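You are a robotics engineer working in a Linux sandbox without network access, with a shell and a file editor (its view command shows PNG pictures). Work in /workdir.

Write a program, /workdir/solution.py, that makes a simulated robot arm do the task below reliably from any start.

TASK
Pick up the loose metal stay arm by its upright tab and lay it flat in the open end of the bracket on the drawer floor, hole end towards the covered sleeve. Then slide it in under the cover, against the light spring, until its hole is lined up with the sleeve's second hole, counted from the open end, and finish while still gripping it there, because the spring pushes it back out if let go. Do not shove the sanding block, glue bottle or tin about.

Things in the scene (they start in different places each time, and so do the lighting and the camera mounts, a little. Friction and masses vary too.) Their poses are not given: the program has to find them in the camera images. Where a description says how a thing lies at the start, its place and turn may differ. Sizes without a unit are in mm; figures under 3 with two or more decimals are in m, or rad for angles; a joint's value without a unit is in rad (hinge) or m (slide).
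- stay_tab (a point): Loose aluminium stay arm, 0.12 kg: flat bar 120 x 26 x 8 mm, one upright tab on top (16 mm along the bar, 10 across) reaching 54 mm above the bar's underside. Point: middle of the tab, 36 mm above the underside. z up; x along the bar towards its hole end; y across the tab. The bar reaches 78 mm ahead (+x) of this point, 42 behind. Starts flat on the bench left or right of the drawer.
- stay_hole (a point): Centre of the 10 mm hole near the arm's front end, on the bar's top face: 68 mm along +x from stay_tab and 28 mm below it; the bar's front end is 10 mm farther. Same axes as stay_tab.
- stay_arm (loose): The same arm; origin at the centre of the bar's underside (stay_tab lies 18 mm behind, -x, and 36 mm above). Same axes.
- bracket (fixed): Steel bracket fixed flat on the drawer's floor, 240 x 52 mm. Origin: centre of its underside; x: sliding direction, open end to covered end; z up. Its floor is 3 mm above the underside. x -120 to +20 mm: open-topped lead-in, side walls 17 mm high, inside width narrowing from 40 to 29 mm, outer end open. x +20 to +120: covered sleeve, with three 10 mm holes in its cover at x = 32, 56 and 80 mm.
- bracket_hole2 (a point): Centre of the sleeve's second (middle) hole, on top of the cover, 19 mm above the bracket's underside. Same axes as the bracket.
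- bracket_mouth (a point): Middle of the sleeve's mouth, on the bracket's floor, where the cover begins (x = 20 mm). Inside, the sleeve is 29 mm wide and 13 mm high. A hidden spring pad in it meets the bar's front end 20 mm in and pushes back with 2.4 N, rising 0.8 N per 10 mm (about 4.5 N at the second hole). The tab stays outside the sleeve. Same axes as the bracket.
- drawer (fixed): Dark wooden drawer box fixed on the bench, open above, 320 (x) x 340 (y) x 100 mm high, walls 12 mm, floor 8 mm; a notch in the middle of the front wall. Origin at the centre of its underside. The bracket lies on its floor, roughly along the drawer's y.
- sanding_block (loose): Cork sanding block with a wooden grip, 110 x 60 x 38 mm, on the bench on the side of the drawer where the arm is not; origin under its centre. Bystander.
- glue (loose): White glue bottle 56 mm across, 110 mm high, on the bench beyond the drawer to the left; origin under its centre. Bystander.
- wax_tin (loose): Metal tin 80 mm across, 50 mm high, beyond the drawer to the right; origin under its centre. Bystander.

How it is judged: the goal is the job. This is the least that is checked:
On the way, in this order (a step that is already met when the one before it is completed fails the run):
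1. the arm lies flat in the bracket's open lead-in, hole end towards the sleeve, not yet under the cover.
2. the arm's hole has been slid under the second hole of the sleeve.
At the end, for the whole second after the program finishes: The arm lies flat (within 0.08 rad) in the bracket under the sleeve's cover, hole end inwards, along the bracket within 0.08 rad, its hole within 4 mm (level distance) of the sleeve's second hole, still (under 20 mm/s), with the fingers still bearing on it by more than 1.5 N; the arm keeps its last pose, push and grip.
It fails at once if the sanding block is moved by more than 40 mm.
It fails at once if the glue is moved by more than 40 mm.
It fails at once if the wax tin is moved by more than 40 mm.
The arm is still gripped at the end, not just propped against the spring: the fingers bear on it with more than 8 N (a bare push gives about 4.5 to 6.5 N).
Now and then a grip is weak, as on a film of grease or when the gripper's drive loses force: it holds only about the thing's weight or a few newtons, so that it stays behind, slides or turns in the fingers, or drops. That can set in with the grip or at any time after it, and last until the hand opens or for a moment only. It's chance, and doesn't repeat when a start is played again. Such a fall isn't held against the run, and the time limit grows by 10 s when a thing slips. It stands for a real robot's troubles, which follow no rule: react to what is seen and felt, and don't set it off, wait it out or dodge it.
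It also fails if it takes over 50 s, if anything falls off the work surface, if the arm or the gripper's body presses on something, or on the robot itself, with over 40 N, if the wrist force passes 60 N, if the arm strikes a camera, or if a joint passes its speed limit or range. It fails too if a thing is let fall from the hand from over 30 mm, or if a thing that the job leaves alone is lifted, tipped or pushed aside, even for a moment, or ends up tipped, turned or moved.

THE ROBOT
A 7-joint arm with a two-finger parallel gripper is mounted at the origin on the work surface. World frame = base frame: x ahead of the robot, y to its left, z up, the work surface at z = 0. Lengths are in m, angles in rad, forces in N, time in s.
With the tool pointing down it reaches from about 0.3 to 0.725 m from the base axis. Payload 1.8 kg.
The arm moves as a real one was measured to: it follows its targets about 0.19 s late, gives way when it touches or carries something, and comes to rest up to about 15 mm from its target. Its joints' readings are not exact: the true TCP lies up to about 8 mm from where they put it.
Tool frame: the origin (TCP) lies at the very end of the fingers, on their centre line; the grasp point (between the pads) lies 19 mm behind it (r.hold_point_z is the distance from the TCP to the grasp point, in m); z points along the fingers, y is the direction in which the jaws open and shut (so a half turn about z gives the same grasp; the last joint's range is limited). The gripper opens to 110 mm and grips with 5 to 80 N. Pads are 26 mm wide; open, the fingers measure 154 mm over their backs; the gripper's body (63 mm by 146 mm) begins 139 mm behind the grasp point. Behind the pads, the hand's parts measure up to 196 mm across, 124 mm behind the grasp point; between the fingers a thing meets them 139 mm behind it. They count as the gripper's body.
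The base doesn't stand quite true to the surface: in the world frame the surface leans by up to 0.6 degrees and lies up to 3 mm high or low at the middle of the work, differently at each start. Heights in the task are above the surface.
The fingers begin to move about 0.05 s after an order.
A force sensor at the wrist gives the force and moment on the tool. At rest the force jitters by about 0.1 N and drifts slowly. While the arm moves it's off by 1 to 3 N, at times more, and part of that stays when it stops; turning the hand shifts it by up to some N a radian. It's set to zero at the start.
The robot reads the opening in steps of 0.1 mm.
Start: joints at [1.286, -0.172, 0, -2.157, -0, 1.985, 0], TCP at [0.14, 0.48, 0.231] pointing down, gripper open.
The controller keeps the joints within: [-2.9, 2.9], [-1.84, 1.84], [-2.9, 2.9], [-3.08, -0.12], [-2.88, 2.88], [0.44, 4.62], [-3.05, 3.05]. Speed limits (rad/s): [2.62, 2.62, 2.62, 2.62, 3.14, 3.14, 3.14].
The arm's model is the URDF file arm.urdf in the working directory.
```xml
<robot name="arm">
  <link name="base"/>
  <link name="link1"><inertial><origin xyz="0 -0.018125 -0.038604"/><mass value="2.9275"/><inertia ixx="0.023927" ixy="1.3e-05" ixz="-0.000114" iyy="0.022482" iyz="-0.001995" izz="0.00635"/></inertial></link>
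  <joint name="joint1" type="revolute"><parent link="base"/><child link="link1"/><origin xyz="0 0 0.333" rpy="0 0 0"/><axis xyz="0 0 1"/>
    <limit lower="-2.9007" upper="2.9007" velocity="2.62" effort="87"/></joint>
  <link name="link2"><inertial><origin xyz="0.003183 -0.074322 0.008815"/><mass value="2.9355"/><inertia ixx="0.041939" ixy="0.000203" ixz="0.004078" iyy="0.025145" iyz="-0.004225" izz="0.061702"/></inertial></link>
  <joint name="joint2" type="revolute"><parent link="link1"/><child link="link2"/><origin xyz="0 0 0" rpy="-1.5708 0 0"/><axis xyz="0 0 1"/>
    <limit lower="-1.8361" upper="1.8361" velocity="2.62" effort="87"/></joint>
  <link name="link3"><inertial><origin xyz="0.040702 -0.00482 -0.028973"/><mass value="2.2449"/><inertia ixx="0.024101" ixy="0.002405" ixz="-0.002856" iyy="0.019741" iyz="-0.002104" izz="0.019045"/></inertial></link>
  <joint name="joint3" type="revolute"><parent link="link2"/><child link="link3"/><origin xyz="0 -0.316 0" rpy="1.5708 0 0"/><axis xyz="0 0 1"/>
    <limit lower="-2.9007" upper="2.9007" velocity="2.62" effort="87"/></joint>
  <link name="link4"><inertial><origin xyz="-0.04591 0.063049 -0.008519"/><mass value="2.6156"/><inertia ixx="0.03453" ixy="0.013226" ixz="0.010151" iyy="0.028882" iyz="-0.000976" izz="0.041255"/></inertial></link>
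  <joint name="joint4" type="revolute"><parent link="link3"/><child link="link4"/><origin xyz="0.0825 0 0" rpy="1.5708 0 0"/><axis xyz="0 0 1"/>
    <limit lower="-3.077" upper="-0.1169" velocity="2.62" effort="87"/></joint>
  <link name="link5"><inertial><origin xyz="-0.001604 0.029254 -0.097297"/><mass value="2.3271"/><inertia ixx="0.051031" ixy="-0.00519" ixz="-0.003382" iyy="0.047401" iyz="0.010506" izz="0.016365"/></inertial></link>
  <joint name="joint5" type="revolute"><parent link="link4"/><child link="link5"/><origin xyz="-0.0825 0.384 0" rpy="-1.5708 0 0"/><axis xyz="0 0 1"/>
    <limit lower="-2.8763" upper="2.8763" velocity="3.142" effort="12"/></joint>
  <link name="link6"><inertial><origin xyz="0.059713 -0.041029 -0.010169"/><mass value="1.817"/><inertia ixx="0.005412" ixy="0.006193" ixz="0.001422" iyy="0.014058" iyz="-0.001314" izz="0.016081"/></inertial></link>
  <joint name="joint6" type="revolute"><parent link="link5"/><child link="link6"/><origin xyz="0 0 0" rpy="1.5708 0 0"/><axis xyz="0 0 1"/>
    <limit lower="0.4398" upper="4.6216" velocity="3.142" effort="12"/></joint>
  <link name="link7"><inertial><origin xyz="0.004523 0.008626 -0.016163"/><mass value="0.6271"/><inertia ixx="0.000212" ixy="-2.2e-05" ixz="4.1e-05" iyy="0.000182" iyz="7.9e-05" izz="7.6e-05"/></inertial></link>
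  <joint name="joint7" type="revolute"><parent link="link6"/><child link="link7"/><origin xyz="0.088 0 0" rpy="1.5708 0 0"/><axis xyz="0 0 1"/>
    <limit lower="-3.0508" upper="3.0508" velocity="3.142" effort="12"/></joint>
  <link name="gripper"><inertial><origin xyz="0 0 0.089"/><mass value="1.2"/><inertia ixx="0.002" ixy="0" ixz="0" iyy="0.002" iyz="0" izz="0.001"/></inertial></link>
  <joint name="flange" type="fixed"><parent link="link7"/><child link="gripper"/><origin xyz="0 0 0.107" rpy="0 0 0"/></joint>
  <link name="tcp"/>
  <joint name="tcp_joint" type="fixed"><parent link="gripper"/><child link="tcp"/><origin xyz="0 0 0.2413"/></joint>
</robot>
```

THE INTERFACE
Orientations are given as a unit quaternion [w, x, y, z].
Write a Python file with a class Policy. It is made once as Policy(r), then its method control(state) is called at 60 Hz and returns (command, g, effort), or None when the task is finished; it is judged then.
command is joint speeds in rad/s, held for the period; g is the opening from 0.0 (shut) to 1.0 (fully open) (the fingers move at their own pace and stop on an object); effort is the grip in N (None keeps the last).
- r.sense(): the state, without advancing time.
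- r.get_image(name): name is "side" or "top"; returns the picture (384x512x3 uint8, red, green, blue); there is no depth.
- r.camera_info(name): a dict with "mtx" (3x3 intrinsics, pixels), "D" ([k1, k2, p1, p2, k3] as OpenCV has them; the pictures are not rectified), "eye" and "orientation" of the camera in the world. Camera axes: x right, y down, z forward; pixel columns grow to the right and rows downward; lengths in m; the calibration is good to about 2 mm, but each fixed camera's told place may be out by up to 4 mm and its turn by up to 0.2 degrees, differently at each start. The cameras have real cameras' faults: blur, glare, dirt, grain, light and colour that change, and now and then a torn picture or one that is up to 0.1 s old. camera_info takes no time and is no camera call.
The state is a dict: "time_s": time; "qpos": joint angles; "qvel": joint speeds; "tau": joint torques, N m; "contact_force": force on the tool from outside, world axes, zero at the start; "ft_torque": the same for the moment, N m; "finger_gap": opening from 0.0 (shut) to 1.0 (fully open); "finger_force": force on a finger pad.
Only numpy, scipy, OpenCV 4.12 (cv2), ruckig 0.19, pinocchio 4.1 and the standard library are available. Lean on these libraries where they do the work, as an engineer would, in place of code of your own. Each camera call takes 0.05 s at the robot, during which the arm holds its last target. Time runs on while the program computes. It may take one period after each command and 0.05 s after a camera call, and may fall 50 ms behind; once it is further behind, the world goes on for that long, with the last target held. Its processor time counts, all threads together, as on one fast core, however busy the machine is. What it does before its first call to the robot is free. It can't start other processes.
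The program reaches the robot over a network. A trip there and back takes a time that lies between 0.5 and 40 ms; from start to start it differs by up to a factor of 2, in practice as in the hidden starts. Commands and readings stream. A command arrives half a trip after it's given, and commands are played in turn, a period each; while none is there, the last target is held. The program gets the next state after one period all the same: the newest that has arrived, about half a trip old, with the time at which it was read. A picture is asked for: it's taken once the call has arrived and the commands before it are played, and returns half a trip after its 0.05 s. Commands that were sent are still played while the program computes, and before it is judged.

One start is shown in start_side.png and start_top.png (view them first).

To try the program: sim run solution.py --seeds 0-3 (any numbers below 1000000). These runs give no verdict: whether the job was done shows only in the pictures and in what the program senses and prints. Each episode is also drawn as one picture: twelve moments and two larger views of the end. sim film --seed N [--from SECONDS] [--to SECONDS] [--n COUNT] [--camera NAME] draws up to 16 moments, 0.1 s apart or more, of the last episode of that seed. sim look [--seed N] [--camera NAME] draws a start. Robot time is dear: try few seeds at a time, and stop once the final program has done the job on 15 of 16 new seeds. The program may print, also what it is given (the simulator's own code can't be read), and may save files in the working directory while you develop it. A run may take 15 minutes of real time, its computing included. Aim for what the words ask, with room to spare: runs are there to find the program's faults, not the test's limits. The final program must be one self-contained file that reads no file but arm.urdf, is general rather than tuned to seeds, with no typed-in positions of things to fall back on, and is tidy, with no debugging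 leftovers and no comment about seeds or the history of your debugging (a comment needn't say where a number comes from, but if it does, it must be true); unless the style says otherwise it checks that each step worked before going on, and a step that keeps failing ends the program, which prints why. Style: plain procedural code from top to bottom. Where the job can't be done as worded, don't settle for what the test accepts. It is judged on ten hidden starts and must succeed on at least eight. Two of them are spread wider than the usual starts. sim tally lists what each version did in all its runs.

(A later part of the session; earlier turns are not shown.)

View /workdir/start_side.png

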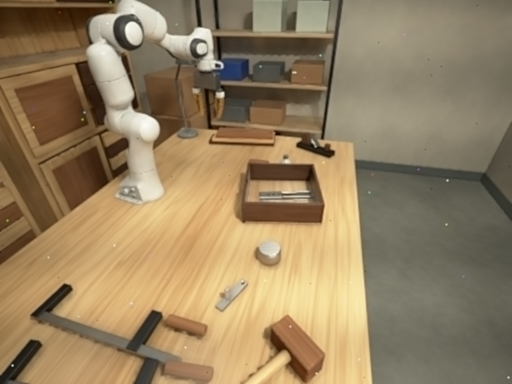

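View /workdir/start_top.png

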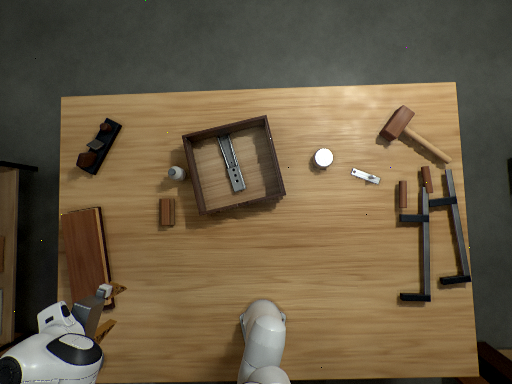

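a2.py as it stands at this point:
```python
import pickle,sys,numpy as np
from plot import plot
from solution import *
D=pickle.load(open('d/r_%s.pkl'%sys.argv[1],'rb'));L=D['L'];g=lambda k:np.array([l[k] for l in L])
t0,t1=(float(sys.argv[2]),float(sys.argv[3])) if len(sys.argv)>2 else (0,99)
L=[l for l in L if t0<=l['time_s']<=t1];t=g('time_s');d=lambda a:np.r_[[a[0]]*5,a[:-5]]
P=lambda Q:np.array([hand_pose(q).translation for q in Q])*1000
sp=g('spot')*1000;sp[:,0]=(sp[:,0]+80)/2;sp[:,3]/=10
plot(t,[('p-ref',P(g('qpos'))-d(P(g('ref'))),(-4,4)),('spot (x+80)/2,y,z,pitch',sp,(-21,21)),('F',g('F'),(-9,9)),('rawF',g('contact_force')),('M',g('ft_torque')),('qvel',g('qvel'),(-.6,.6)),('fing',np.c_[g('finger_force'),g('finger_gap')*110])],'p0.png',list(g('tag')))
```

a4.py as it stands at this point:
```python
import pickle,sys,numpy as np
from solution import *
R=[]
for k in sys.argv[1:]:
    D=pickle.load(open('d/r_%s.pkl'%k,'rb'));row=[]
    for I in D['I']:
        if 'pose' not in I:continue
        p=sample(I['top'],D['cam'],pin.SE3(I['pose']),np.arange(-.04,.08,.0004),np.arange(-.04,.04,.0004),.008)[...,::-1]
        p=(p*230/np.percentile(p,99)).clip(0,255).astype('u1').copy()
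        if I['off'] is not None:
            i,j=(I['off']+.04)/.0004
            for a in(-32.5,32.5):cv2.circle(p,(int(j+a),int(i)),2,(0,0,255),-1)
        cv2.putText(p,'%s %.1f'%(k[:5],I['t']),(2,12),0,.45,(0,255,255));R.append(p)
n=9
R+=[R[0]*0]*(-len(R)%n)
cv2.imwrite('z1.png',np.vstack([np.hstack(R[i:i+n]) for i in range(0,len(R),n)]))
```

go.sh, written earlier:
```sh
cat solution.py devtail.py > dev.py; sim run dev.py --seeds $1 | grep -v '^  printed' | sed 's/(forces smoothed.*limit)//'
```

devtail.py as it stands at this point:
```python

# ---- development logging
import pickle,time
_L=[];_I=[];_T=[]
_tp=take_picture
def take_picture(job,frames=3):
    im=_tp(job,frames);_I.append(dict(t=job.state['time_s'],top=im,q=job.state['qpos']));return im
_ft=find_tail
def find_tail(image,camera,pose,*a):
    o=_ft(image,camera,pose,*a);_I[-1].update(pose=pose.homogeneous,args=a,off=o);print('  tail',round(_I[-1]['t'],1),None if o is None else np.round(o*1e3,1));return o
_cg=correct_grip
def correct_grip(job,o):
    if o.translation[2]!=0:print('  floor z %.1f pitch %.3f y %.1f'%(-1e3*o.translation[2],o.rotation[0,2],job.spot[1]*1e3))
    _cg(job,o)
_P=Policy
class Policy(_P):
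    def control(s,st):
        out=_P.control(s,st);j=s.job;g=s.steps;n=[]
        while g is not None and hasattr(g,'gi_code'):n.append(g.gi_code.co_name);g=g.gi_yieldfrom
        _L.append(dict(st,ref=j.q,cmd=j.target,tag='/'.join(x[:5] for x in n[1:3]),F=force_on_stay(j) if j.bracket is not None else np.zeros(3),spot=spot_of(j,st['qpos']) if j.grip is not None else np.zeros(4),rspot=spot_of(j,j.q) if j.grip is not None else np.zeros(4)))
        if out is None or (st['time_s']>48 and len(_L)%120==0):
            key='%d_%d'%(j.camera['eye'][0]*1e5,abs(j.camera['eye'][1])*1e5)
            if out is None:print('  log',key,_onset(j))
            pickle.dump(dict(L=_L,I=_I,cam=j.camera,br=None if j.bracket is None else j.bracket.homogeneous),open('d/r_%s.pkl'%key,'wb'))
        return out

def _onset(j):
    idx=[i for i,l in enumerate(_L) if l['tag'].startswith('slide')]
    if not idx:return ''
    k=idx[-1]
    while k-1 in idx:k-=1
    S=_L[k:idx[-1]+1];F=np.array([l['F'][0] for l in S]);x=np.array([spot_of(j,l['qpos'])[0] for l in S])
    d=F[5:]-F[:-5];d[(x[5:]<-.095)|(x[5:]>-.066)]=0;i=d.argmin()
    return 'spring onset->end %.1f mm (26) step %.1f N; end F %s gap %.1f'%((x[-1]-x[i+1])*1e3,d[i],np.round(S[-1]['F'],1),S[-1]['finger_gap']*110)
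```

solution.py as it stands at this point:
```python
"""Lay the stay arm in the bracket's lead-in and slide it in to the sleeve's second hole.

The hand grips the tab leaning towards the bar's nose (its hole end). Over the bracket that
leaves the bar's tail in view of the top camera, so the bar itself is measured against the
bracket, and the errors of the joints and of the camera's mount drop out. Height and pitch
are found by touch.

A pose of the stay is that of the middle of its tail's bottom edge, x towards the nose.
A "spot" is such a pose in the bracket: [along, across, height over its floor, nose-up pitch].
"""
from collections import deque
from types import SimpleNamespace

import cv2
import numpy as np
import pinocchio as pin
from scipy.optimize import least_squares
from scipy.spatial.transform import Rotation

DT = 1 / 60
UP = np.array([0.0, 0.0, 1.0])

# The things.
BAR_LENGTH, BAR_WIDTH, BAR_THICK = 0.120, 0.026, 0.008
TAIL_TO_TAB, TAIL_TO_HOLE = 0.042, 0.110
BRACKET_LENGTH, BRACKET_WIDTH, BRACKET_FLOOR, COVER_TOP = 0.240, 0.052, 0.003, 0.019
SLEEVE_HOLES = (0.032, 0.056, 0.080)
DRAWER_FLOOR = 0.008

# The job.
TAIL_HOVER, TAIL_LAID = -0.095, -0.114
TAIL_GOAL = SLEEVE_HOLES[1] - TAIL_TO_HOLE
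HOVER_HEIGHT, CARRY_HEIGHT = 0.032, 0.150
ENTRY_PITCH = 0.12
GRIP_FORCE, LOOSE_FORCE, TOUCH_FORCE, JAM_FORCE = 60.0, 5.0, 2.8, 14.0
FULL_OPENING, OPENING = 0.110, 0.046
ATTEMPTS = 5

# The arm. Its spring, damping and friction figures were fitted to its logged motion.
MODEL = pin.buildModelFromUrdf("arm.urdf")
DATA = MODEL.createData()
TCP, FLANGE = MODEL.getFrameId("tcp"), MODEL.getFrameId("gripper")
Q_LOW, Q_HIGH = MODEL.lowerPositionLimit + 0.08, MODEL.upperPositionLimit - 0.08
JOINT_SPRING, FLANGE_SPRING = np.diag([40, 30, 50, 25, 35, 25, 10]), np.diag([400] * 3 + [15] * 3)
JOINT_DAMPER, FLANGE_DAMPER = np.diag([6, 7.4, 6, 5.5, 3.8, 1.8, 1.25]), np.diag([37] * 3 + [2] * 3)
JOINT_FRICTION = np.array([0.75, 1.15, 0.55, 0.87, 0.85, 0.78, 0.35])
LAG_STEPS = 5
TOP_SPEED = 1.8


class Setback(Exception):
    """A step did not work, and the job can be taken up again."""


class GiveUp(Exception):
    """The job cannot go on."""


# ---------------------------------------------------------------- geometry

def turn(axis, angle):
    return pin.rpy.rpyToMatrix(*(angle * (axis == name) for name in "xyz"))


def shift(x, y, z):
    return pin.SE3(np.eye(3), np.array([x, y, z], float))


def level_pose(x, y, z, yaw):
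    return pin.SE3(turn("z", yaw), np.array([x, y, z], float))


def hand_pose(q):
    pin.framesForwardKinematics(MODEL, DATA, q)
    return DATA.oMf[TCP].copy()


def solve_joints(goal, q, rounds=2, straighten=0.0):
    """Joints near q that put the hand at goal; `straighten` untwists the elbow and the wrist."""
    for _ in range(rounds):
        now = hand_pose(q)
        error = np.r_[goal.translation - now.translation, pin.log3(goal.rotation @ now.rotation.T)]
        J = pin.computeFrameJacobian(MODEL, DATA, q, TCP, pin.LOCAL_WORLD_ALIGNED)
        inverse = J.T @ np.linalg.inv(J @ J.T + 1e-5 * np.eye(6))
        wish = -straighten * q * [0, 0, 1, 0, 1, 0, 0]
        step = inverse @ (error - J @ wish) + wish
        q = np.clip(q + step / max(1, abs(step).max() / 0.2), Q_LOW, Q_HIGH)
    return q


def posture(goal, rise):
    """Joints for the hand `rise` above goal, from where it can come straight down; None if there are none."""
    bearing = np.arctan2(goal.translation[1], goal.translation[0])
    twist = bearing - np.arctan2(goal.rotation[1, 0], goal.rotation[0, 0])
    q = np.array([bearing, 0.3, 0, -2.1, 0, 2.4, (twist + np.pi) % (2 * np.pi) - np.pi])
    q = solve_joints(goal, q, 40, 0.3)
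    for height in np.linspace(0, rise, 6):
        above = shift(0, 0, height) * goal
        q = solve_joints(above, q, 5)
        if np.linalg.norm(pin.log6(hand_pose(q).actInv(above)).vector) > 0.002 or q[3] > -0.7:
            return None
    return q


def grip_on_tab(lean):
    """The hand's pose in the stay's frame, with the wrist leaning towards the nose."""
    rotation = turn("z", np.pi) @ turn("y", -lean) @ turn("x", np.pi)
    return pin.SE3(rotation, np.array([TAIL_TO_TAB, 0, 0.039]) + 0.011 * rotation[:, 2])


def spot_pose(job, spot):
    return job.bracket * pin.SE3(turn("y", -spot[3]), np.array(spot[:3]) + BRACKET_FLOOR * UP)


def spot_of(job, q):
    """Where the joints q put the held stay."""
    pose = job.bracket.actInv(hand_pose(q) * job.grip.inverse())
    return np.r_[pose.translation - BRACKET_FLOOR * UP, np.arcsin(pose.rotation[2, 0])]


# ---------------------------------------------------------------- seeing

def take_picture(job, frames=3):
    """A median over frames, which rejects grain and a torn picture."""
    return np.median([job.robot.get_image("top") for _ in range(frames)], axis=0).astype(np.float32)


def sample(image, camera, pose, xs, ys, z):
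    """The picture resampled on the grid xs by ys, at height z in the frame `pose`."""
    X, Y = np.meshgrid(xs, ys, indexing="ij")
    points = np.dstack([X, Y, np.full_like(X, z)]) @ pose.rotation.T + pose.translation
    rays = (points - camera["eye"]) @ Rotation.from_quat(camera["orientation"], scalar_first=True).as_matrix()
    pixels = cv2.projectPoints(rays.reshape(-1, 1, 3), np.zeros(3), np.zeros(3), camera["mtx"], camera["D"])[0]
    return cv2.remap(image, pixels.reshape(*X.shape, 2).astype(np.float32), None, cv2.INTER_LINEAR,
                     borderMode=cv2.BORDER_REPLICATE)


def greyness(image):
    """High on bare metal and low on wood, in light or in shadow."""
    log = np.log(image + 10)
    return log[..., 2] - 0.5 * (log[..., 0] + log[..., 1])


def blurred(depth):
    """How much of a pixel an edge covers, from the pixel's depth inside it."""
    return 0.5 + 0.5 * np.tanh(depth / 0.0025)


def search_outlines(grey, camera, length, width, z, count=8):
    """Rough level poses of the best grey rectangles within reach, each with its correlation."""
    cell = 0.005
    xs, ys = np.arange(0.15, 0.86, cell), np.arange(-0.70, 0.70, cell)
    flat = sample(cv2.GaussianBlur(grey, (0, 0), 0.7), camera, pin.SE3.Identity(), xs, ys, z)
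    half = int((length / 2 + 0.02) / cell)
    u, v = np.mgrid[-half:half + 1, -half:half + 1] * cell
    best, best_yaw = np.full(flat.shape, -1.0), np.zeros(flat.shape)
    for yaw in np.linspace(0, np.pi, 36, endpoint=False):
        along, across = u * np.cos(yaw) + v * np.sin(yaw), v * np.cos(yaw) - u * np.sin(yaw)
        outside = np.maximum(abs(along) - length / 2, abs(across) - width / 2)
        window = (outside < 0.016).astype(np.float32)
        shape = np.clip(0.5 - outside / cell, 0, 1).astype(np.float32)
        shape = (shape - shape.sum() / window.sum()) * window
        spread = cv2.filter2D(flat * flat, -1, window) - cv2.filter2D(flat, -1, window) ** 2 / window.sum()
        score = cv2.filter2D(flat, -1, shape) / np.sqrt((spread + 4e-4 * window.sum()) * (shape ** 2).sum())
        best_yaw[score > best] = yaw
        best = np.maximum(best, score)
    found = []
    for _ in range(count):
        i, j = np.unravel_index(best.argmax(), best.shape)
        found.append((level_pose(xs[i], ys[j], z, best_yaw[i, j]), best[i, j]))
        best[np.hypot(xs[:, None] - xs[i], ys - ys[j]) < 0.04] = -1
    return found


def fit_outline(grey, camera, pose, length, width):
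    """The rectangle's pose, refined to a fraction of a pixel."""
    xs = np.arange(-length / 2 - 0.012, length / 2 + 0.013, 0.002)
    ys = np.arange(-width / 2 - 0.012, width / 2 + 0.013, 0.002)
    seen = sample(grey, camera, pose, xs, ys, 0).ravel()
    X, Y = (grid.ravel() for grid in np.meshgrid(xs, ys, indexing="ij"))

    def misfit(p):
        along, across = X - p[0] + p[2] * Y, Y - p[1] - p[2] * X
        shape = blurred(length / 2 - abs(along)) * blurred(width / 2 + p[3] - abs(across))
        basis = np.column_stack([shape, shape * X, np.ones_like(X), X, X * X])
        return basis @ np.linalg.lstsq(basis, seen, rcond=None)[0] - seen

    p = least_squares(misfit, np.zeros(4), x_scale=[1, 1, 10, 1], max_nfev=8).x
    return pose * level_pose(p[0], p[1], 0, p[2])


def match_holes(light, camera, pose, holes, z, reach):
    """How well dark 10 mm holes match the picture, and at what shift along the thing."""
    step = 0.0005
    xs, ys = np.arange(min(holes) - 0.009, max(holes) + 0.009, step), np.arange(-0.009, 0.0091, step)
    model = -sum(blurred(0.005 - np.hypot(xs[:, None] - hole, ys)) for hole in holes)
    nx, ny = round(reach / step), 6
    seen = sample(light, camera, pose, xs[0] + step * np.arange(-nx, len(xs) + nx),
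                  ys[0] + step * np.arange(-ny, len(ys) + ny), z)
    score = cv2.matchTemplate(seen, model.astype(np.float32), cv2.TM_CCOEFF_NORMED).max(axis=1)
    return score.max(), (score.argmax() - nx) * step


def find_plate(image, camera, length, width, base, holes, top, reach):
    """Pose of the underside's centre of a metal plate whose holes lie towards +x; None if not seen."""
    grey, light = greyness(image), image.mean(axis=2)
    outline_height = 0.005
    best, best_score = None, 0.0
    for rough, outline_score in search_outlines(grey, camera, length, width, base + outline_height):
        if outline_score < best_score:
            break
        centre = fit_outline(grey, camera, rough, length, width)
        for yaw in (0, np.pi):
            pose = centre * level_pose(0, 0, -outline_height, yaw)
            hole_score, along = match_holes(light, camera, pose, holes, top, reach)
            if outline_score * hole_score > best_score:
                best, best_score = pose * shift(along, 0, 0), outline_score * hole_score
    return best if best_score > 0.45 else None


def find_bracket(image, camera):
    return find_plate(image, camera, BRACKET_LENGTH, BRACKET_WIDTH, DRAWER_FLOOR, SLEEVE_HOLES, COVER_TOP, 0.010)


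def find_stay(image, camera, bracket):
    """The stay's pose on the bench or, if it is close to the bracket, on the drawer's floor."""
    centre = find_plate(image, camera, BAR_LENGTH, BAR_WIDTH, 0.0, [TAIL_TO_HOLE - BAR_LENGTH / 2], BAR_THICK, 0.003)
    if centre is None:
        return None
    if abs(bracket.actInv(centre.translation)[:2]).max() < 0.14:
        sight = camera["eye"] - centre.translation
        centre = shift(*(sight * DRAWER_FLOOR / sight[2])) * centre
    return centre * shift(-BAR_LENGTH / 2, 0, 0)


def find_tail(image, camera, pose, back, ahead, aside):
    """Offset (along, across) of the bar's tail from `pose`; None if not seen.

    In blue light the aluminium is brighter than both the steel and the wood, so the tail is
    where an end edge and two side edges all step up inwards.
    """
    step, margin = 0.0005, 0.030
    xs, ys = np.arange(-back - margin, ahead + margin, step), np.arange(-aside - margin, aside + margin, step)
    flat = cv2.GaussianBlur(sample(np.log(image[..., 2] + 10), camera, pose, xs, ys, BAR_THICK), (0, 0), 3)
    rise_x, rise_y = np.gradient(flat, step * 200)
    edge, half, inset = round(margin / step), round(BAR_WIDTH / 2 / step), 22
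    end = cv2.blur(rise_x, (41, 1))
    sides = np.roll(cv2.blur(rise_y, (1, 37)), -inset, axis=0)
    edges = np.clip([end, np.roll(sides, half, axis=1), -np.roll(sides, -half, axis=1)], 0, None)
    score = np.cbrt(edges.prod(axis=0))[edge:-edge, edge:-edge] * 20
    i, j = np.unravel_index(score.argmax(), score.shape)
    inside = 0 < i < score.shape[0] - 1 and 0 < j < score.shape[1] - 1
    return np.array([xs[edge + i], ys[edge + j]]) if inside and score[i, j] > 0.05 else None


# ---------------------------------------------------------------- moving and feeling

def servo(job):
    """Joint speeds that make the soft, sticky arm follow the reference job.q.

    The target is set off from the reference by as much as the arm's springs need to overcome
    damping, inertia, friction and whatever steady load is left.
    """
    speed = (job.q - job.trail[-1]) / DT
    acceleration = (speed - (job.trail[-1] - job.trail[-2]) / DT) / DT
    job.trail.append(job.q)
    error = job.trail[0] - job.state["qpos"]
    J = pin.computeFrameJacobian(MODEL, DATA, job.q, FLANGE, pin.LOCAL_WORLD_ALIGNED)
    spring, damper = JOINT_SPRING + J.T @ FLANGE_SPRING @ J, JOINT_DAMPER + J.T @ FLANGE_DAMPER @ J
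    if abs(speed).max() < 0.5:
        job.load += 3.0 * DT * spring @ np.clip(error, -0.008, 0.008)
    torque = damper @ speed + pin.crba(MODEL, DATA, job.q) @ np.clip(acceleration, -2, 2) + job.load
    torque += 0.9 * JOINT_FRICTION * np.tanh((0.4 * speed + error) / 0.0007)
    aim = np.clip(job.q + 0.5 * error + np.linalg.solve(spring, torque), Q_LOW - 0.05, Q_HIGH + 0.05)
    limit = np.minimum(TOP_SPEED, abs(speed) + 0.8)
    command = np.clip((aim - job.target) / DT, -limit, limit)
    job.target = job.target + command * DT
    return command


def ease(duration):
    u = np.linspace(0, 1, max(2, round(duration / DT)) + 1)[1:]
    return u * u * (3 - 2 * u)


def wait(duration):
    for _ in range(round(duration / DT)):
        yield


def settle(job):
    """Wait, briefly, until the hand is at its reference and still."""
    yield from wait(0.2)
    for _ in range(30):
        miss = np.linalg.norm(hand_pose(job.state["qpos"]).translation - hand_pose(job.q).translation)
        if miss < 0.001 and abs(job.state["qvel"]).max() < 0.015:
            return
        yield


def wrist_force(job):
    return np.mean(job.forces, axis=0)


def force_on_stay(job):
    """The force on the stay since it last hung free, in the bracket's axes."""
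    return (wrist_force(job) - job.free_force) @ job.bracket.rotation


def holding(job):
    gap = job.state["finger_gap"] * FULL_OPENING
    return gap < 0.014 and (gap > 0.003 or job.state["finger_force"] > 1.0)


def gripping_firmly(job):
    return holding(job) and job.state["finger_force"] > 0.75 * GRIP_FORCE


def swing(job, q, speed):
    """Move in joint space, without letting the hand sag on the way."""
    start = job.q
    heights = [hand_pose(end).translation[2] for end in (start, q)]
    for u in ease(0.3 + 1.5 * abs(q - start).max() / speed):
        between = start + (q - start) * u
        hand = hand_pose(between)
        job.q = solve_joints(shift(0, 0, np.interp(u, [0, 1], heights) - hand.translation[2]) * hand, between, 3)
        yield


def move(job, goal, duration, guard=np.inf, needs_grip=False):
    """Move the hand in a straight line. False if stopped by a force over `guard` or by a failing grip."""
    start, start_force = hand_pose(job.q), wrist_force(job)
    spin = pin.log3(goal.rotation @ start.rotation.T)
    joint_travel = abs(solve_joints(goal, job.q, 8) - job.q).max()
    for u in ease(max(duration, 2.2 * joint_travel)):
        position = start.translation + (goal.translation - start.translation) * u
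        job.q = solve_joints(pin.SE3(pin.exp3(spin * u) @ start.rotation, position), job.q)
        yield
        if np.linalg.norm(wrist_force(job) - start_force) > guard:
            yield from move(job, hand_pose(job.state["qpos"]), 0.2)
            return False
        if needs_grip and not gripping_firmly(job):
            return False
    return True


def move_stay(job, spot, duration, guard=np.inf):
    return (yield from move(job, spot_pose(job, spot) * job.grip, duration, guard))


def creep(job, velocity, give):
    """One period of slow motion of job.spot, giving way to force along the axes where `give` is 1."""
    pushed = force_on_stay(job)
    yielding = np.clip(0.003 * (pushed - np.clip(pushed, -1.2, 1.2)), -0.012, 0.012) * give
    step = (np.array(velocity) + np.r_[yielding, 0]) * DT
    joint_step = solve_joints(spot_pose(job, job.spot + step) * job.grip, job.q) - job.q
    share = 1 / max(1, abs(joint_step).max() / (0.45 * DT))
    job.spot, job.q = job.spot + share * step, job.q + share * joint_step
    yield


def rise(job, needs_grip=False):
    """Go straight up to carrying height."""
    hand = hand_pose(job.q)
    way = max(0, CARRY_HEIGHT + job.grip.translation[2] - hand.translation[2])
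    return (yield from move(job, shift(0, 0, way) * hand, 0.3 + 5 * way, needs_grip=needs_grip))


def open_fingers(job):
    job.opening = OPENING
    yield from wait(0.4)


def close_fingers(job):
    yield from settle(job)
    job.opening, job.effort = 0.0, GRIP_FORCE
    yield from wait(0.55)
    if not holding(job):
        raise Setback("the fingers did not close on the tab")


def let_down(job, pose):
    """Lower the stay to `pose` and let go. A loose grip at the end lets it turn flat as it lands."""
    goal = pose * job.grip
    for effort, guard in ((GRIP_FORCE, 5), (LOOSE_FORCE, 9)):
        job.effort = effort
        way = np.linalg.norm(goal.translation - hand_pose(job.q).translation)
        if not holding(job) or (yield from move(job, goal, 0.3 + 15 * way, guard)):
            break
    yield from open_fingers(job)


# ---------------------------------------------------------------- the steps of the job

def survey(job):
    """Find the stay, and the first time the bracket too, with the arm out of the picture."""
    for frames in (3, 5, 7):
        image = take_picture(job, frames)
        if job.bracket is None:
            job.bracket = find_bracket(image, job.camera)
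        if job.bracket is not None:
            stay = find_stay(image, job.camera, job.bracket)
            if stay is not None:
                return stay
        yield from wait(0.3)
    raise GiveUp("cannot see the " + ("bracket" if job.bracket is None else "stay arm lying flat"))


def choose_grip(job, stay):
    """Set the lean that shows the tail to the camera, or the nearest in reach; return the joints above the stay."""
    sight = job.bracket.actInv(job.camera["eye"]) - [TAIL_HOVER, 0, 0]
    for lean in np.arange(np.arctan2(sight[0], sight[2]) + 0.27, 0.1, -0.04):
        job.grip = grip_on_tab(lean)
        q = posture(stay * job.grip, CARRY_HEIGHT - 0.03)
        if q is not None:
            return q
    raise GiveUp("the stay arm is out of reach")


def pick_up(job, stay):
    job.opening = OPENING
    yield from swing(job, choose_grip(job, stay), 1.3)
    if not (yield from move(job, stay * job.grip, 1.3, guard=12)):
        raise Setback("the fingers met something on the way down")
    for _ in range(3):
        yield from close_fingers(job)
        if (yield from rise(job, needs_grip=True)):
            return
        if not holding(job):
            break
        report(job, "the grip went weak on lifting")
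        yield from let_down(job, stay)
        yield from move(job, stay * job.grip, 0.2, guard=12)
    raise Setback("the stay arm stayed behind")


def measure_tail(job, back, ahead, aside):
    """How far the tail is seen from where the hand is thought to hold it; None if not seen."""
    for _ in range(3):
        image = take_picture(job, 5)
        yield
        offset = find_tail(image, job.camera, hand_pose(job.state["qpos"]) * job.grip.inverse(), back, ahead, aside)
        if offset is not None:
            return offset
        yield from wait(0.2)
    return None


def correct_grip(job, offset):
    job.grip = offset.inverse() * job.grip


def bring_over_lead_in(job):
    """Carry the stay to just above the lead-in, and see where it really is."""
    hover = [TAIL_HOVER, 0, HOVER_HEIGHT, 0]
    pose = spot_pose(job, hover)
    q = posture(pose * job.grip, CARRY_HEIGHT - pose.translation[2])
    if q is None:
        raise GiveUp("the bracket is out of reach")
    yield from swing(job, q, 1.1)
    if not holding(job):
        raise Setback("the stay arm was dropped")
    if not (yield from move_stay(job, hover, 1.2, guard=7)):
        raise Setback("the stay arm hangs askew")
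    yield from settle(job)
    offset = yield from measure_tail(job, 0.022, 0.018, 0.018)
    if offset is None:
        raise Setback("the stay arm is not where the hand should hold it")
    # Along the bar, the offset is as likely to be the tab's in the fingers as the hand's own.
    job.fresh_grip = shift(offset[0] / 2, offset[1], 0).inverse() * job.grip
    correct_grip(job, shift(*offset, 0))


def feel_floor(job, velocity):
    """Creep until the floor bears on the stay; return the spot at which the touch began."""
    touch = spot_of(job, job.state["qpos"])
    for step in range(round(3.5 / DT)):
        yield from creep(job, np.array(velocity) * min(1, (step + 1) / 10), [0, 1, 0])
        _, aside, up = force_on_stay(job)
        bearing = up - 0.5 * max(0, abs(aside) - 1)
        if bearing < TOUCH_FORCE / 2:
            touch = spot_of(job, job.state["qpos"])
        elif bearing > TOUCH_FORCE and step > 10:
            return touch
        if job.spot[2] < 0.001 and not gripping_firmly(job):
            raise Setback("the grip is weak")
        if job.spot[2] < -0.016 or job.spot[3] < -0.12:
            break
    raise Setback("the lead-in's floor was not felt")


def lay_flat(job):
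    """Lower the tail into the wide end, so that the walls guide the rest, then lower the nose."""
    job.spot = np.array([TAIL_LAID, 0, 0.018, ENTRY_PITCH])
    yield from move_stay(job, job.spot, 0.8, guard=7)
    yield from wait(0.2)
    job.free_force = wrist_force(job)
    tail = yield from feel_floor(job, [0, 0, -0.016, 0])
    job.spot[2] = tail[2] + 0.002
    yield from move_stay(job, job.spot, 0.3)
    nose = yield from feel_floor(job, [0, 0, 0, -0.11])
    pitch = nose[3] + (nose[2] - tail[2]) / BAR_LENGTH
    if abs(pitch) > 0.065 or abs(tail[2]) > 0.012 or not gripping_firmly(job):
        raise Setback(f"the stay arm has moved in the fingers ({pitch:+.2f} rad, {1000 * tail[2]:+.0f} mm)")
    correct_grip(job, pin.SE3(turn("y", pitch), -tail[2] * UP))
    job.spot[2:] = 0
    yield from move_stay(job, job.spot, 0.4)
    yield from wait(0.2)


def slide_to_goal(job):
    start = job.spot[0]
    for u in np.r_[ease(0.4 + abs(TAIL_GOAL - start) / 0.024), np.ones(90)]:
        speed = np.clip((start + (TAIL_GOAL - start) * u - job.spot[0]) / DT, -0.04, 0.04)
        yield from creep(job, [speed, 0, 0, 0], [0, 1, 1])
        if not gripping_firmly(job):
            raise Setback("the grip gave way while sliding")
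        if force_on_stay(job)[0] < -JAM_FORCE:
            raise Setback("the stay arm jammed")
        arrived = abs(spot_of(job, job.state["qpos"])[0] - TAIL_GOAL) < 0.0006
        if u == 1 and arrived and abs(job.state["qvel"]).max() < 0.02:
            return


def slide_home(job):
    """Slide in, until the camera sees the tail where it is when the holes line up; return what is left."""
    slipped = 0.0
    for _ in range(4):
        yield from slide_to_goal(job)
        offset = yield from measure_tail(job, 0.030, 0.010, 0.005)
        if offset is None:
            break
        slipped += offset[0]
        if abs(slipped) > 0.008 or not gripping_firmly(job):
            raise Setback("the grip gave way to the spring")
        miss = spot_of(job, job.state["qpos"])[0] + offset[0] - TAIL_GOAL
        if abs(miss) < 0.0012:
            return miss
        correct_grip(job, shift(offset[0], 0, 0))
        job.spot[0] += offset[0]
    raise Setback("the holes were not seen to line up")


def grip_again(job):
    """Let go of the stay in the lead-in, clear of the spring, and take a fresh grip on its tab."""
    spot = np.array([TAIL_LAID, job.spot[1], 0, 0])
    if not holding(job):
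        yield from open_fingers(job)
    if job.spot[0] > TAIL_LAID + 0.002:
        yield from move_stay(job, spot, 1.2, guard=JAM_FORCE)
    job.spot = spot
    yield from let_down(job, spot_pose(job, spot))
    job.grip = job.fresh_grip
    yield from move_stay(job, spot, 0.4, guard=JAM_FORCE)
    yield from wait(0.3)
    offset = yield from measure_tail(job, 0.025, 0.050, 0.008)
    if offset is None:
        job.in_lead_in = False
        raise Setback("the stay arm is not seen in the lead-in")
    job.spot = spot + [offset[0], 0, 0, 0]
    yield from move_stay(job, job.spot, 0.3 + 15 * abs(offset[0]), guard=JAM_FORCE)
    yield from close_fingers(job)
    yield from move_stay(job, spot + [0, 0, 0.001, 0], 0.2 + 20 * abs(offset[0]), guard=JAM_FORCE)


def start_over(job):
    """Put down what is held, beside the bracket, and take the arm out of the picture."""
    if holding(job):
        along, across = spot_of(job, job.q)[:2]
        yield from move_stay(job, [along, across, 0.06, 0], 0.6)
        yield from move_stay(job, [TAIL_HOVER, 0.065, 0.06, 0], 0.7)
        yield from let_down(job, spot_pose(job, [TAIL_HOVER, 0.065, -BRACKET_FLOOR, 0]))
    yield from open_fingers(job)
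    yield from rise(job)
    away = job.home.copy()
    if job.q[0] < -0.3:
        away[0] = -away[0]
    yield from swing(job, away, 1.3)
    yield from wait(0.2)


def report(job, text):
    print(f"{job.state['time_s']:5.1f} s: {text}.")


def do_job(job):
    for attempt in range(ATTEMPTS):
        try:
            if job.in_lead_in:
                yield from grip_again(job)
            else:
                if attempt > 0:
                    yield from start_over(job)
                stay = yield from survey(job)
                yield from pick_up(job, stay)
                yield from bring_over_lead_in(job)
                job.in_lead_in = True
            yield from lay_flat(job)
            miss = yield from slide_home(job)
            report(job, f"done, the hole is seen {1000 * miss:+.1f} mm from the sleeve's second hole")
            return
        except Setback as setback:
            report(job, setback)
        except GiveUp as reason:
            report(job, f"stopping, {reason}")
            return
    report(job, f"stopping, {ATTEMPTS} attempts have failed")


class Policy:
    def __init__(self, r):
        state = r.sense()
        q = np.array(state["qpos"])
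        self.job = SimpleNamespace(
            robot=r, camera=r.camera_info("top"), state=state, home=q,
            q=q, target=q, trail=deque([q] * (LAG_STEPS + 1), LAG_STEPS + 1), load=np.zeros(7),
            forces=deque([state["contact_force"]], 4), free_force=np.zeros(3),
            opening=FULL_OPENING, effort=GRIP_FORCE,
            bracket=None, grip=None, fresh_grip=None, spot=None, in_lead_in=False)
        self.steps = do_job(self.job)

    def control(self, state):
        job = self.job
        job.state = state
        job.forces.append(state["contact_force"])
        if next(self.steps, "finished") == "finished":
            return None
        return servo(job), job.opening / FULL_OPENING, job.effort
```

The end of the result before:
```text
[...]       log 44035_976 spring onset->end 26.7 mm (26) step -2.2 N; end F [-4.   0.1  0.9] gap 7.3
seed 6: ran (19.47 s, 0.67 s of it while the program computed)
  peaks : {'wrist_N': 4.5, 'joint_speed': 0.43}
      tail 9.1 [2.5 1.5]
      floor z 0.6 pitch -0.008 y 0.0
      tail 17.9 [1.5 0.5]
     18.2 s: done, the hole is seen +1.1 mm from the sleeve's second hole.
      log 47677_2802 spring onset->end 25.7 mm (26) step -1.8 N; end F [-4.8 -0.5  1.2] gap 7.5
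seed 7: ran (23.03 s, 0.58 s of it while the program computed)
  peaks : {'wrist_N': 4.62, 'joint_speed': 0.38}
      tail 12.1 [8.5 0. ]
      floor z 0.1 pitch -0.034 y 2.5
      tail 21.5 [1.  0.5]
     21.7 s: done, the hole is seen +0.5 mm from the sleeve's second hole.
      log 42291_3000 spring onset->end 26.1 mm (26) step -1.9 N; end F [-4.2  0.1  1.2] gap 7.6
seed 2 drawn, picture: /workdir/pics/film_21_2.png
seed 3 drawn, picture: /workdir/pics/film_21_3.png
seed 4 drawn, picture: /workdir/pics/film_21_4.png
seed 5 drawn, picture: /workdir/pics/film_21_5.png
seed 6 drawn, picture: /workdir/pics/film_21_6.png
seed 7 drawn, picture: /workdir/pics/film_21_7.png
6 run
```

```bash
cd /workdir; python3 a2.py 43902_2259 9 30; python3 a4.py 43875_244 44210_1443 43902_2259 44035_976 47677_2802 42291_3000
```

View /workdir/p0.png

View /workdir/z1.png

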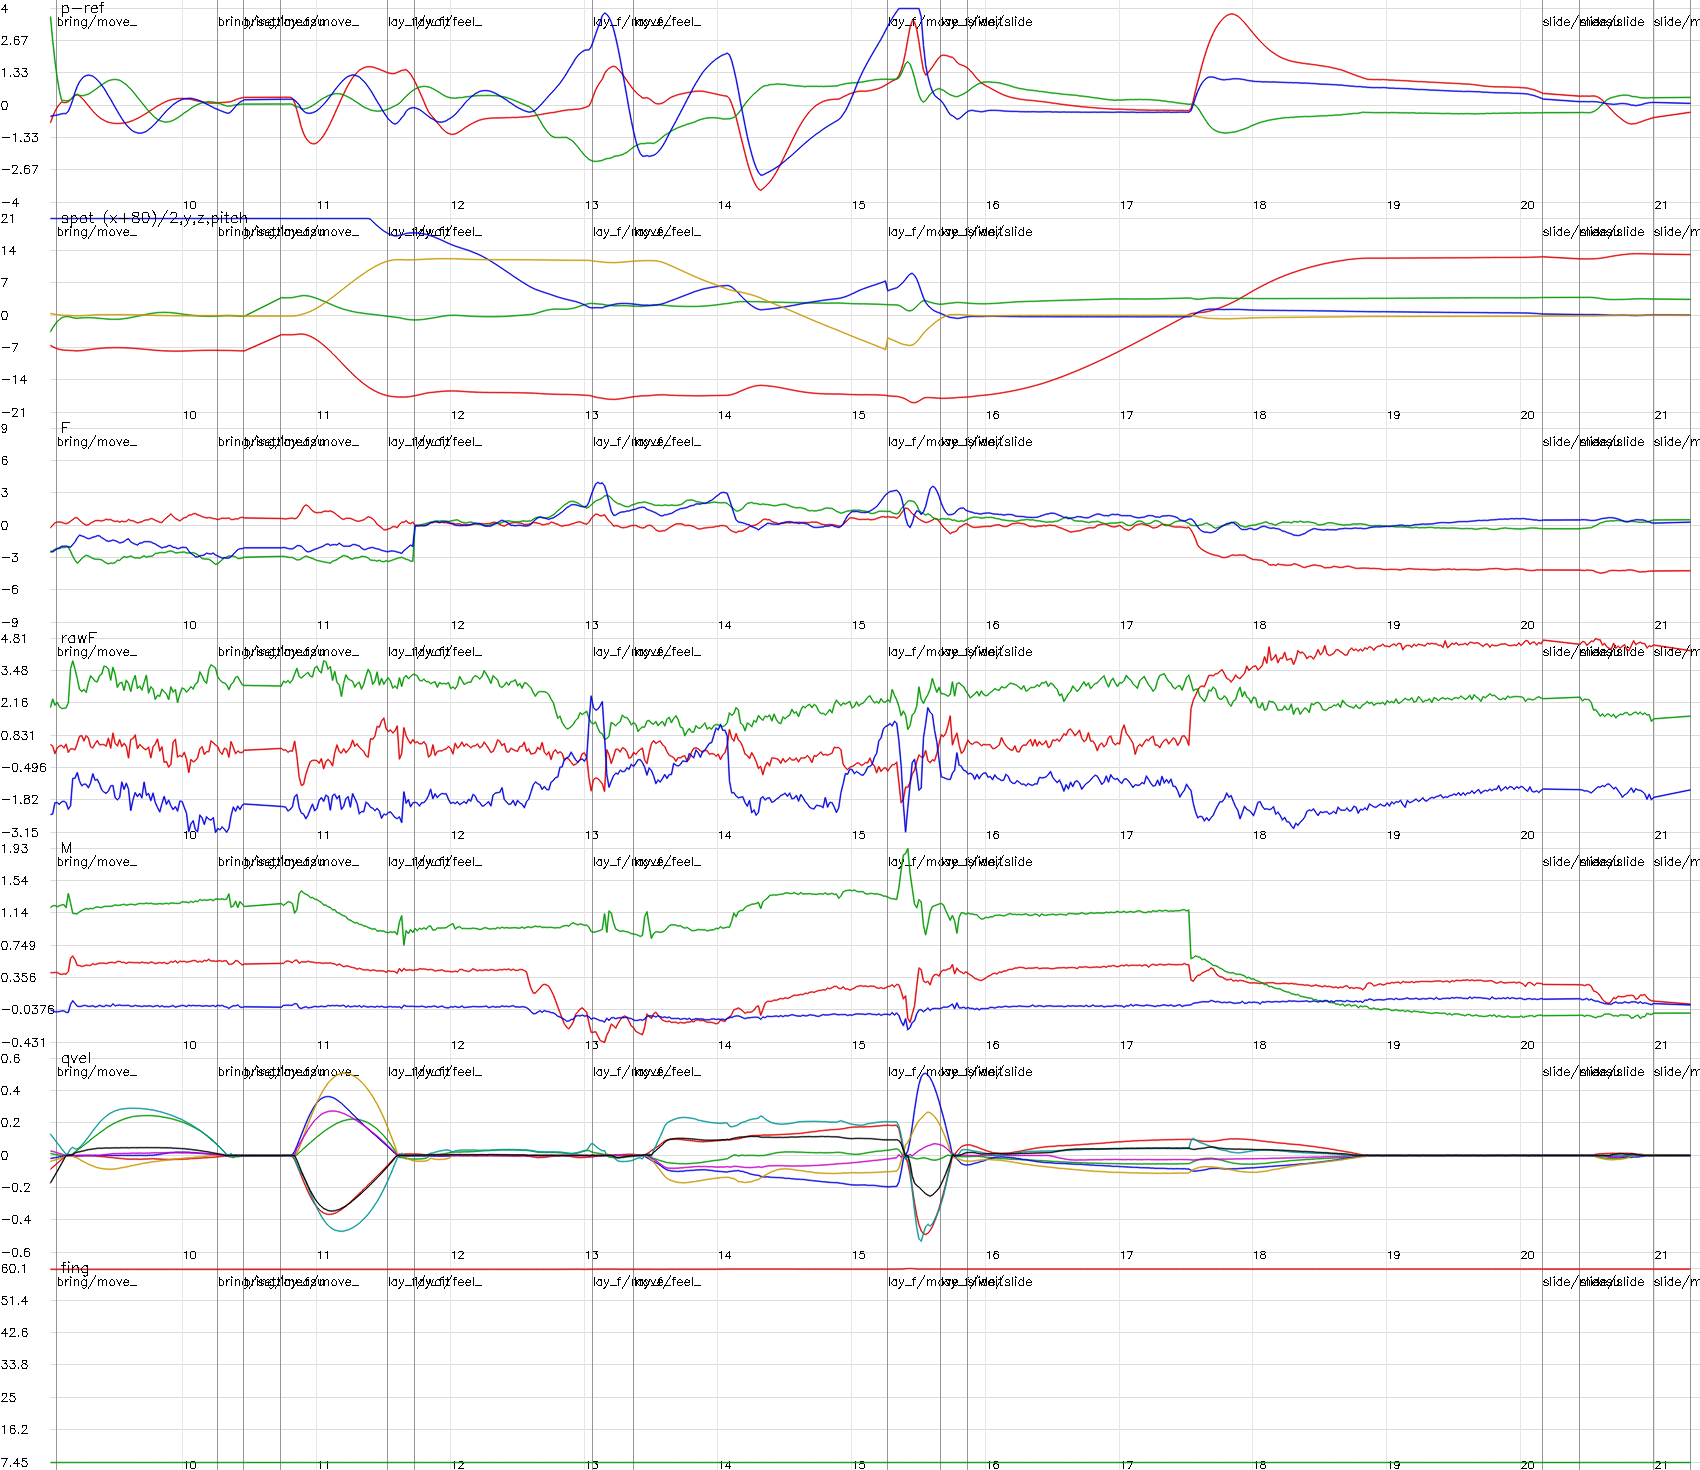

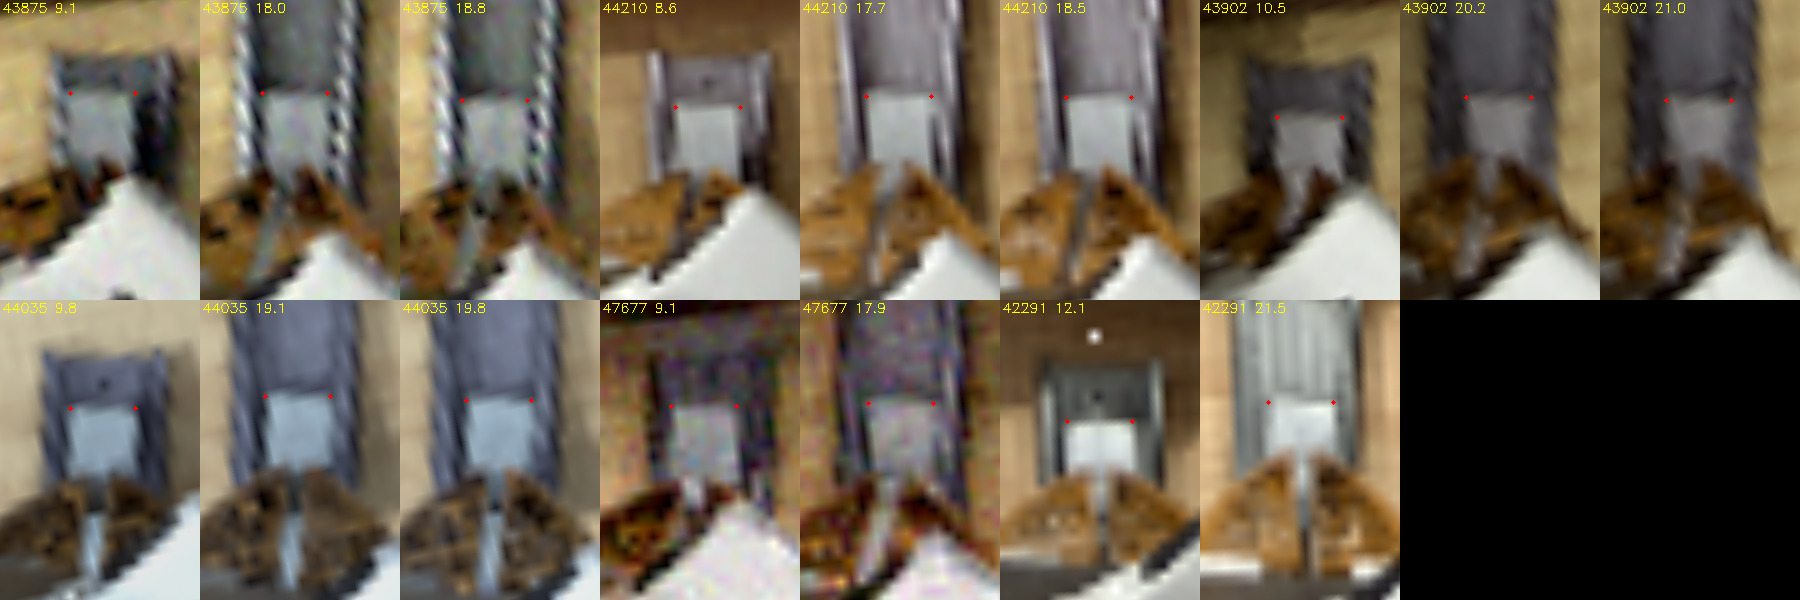

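```bash
cd /workdir; python3 - <<'E'
s=open('solution.py').read()
def rep(a,b):
    global s
    assert a in s,a
    s=s.replace(a,b)
rep('ENTRY_PITCH = 0.12','ENTRY_PITCH = 0.085')
rep('''    return job.bracket * pin.SE3(turn("y", -spot[3]), np.array(spot[:3]) + BRACKET_FLOOR * UP)''',
'''    rotation = turn("z", job.yaw) @ turn("y", -spot[3])
    return job.bracket * pin.SE3(rotation, np.array(spot[:3]) + BRACKET_FLOOR * UP)''')
a=s.index('def creep');b=s.index('def rise')
s=s[:a]+'''def creep(job, velocity, ride_floor=False):
    """One period of slow motion of job.spot.

    The camera has centred the tail, so a push from a wall is answered by turning about the tail.
    """
    _, aside, up = force_on_stay(job)
    yaw_rate = np.clip(0.05 * (aside - np.clip(aside, -0.7, 0.7)), -0.12, 0.12)
    job.yaw = np.clip(job.yaw + yaw_rate * DT, -0.08, 0.08)
    step = np.array(velocity) * DT
    if ride_floor:
        step[2] += np.clip(0.003 * (up - np.clip(up, -1.2, 1.2)), -0.012, 0.012) * DT
    joint_step = solve_joints(spot_pose(job, job.spot + step) * job.grip, job.q) - job.q
    share = 1 / max(1, abs(joint_step).max() / (0.45 * DT))
    job.spot, job.q = job.spot + share * step, job.q + share * joint_step
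    yield


'''+s[b:]
rep("min(1, (step + 1) / 10), [0, 1, 0])","min(1, (step + 1) / 10))")
rep("[speed, 0, 0, 0], [0, 1, 1])","[speed, 0, 0, 0], ride_floor=True)")
rep("bearing = up - 0.5 * max(0, abs(aside) - 1)","bearing = up - max(0, abs(aside) - 0.7)")
rep("[TAIL_LAID, 0, 0.018, ENTRY_PITCH]","[TAIL_LAID, 0, 0.020, ENTRY_PITCH]")
rep("tail[2] + 0.002","tail[2] + 0.0015")
rep("abs(pitch) > 0.065","abs(pitch) > 0.06")
rep("[TAIL_LAID, job.spot[1], 0, 0]","[TAIL_LAID, 0, 0, 0]")
rep("spot=None, in_lead_in","spot=None, yaw=0.0, in_lead_in")
open('solution.py','w').write(s)
d=open('devtail.py').read().replace("y %.1f'","yaw %.3f'").replace("job.spot[1]*1e3","job.yaw")
open('devtail.py','w').write(d)
E
sh go.sh 8-15
```

```text
seed 8: ran (29.83 s, 0.62 s of it while the program computed)
  peaks : {'wrist_N': 4.71, 'joint_speed': 0.43}
      tail 10.1 [4.  0.5]
     15.2 s: the lead-in's floor was not felt.
      tail 17.2 [-5.  2.]
      floor z -0.5 pitch -0.013 yaw 0.014
      tail 28.2 [ 0.5 -0.5]
     28.5 s: done, the hole is seen +0.1 mm from the sleeve's second hole.
      log 46637_85 spring onset->end 26.4 mm (26) step -1.3 N; end F [-4.8  0.1  1.3] gap 5.9
seed 9: ran (21.81 s, 0.66 s of it while the program computed)
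  peaks : {'wrist_N': 4.78, 'joint_speed': 0.44}
      tail 10.7 [-5. -2.]
      floor z -2.3 pitch 0.007 yaw 0.000
      tail 20.2 [1. 0.]
     20.5 s: done, the hole is seen +0.3 mm from the sleeve's second hole.
      log 44745_874 spring onset->end 23.8 mm (26) step -2.0 N; end F [-4.7  0.2  0.9] gap 7.5
seed 10: ran (22.82 s, 0.68 s of it while the program computed)
  peaks : {'wrist_N': 4.79, 'joint_speed': 0.38}
      tail 12.0 [6.5 1. ]
      floor z -1.2 pitch -0.007 yaw 0.042
      tail 21.2 [-0.5 -1. ]
     21.5 s: done, the hole is seen -1.1 mm from the sleeve's second hole.
      log 47514_2443 spring onset->end 25.6 mm (26) step -1.9 N; end F [-4.5  0.6 -0.6] gap 7.6
seed 11: ran (21.54 s, 0.57 s of it while the program computed)
  peaks : {'wrist_N': 4.53, 'joint_speed': 0.37}
      tail 10.8 [10.   2.5]
      floor z 3.9 pitch -0.018 yaw 0.038
      tail 20.0 [0. 0.]
     20.2 s: done, the hole is seen -0.4 mm from the sleeve's second hole.
      log 43349_1537 spring onset->end 25.4 mm (26) step -2.0 N; end F [-4.4 -0.1  0.5] gap 7.5
seed 12: ran (21.45 s, 0.62 s of it while the program computed)
  peaks : {'wrist_N': 4.47, 'joint_speed': 0.37}
      tail 10.2 [ 5.  -1.5]
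      floor z 3.9 pitch -0.009 yaw 0.011
      tail 19.1 [-1.   0.5]
      tail 19.9 [0.  0.5]
     20.1 s: done, the hole is seen -0.5 mm from the sleeve's second hole.
      log 44290_86 spring onset->end 25.2 mm (26) step -1.8 N; end F [-4.7 -0.2  0.7] gap 7.5
seed 13: ran (20.68 s, 0.68 s of it while the program computed)
  peaks : {'wrist_N': 4.6, 'joint_speed': 0.36}
      tail 9.7 [-1. -1.]
      floor z -2.6 pitch -0.002 yaw 0.027
      tail 19.1 [0.5 0. ]
     19.4 s: done, the hole is seen +0.1 mm from the sleeve's second hole.
      log 47156_1816 spring onset->end 25.1 mm (26) step -2.3 N; end F [-4.2 -0.   0.8] gap 7.5
seed 14: ran (24.97 s, 0.69 s of it while the program computed)
  peaks : {'wrist_N': 4.58, 'joint_speed': 0.38}
      tail 13.2 [10.5 -6.5]
      floor z 5.2 pitch -0.025 yaw 0.027
      tail 22.6 [-1.  0.]
      tail 23.4 [ 0.  -0.5]
     23.7 s: done, the hole is seen -0.1 mm from the sleeve's second hole.
      log 45605_895 spring onset->end 25.5 mm (26) step -2.3 N; end F [-4.5 -0.3 -0.2] gap 7.5
seed 15: ran (20.33 s, 0.64 s of it while the program computed)
  peaks : {'wrist_N': 4.35, 'joint_speed': 0.38}
      tail 9.7 [ 1.5 -1.5]
      floor z -3.1 pitch -0.009 yaw 0.017
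      tail 18.8 [0.  0.5]
     19.0 s: done, the hole is seen -0.6 mm from the sleeve's second hole.
      log 43432_1637 spring onset->end 23.9 mm (26) step -2.3 N; end F [-4.6  0.   1.1] gap 7.5
seed 8 drawn, picture: /workdir/pics/film_29_8.png
seed 9 drawn, picture: /workdir/pics/film_29_9.png
seed 10 drawn, picture: /workdir/pics/film_29_10.png
seed 11 drawn, picture: /workdir/pics/film_29_11.png
seed 12 drawn, picture: /workdir/pics/film_29_12.png
seed 13 drawn, picture: /workdir/pics/film_29_13.png
seed 14 drawn, picture: /workdir/pics/film_29_14.png
seed 15 drawn, picture: /workdir/pics/film_29_15.png
8 run
```

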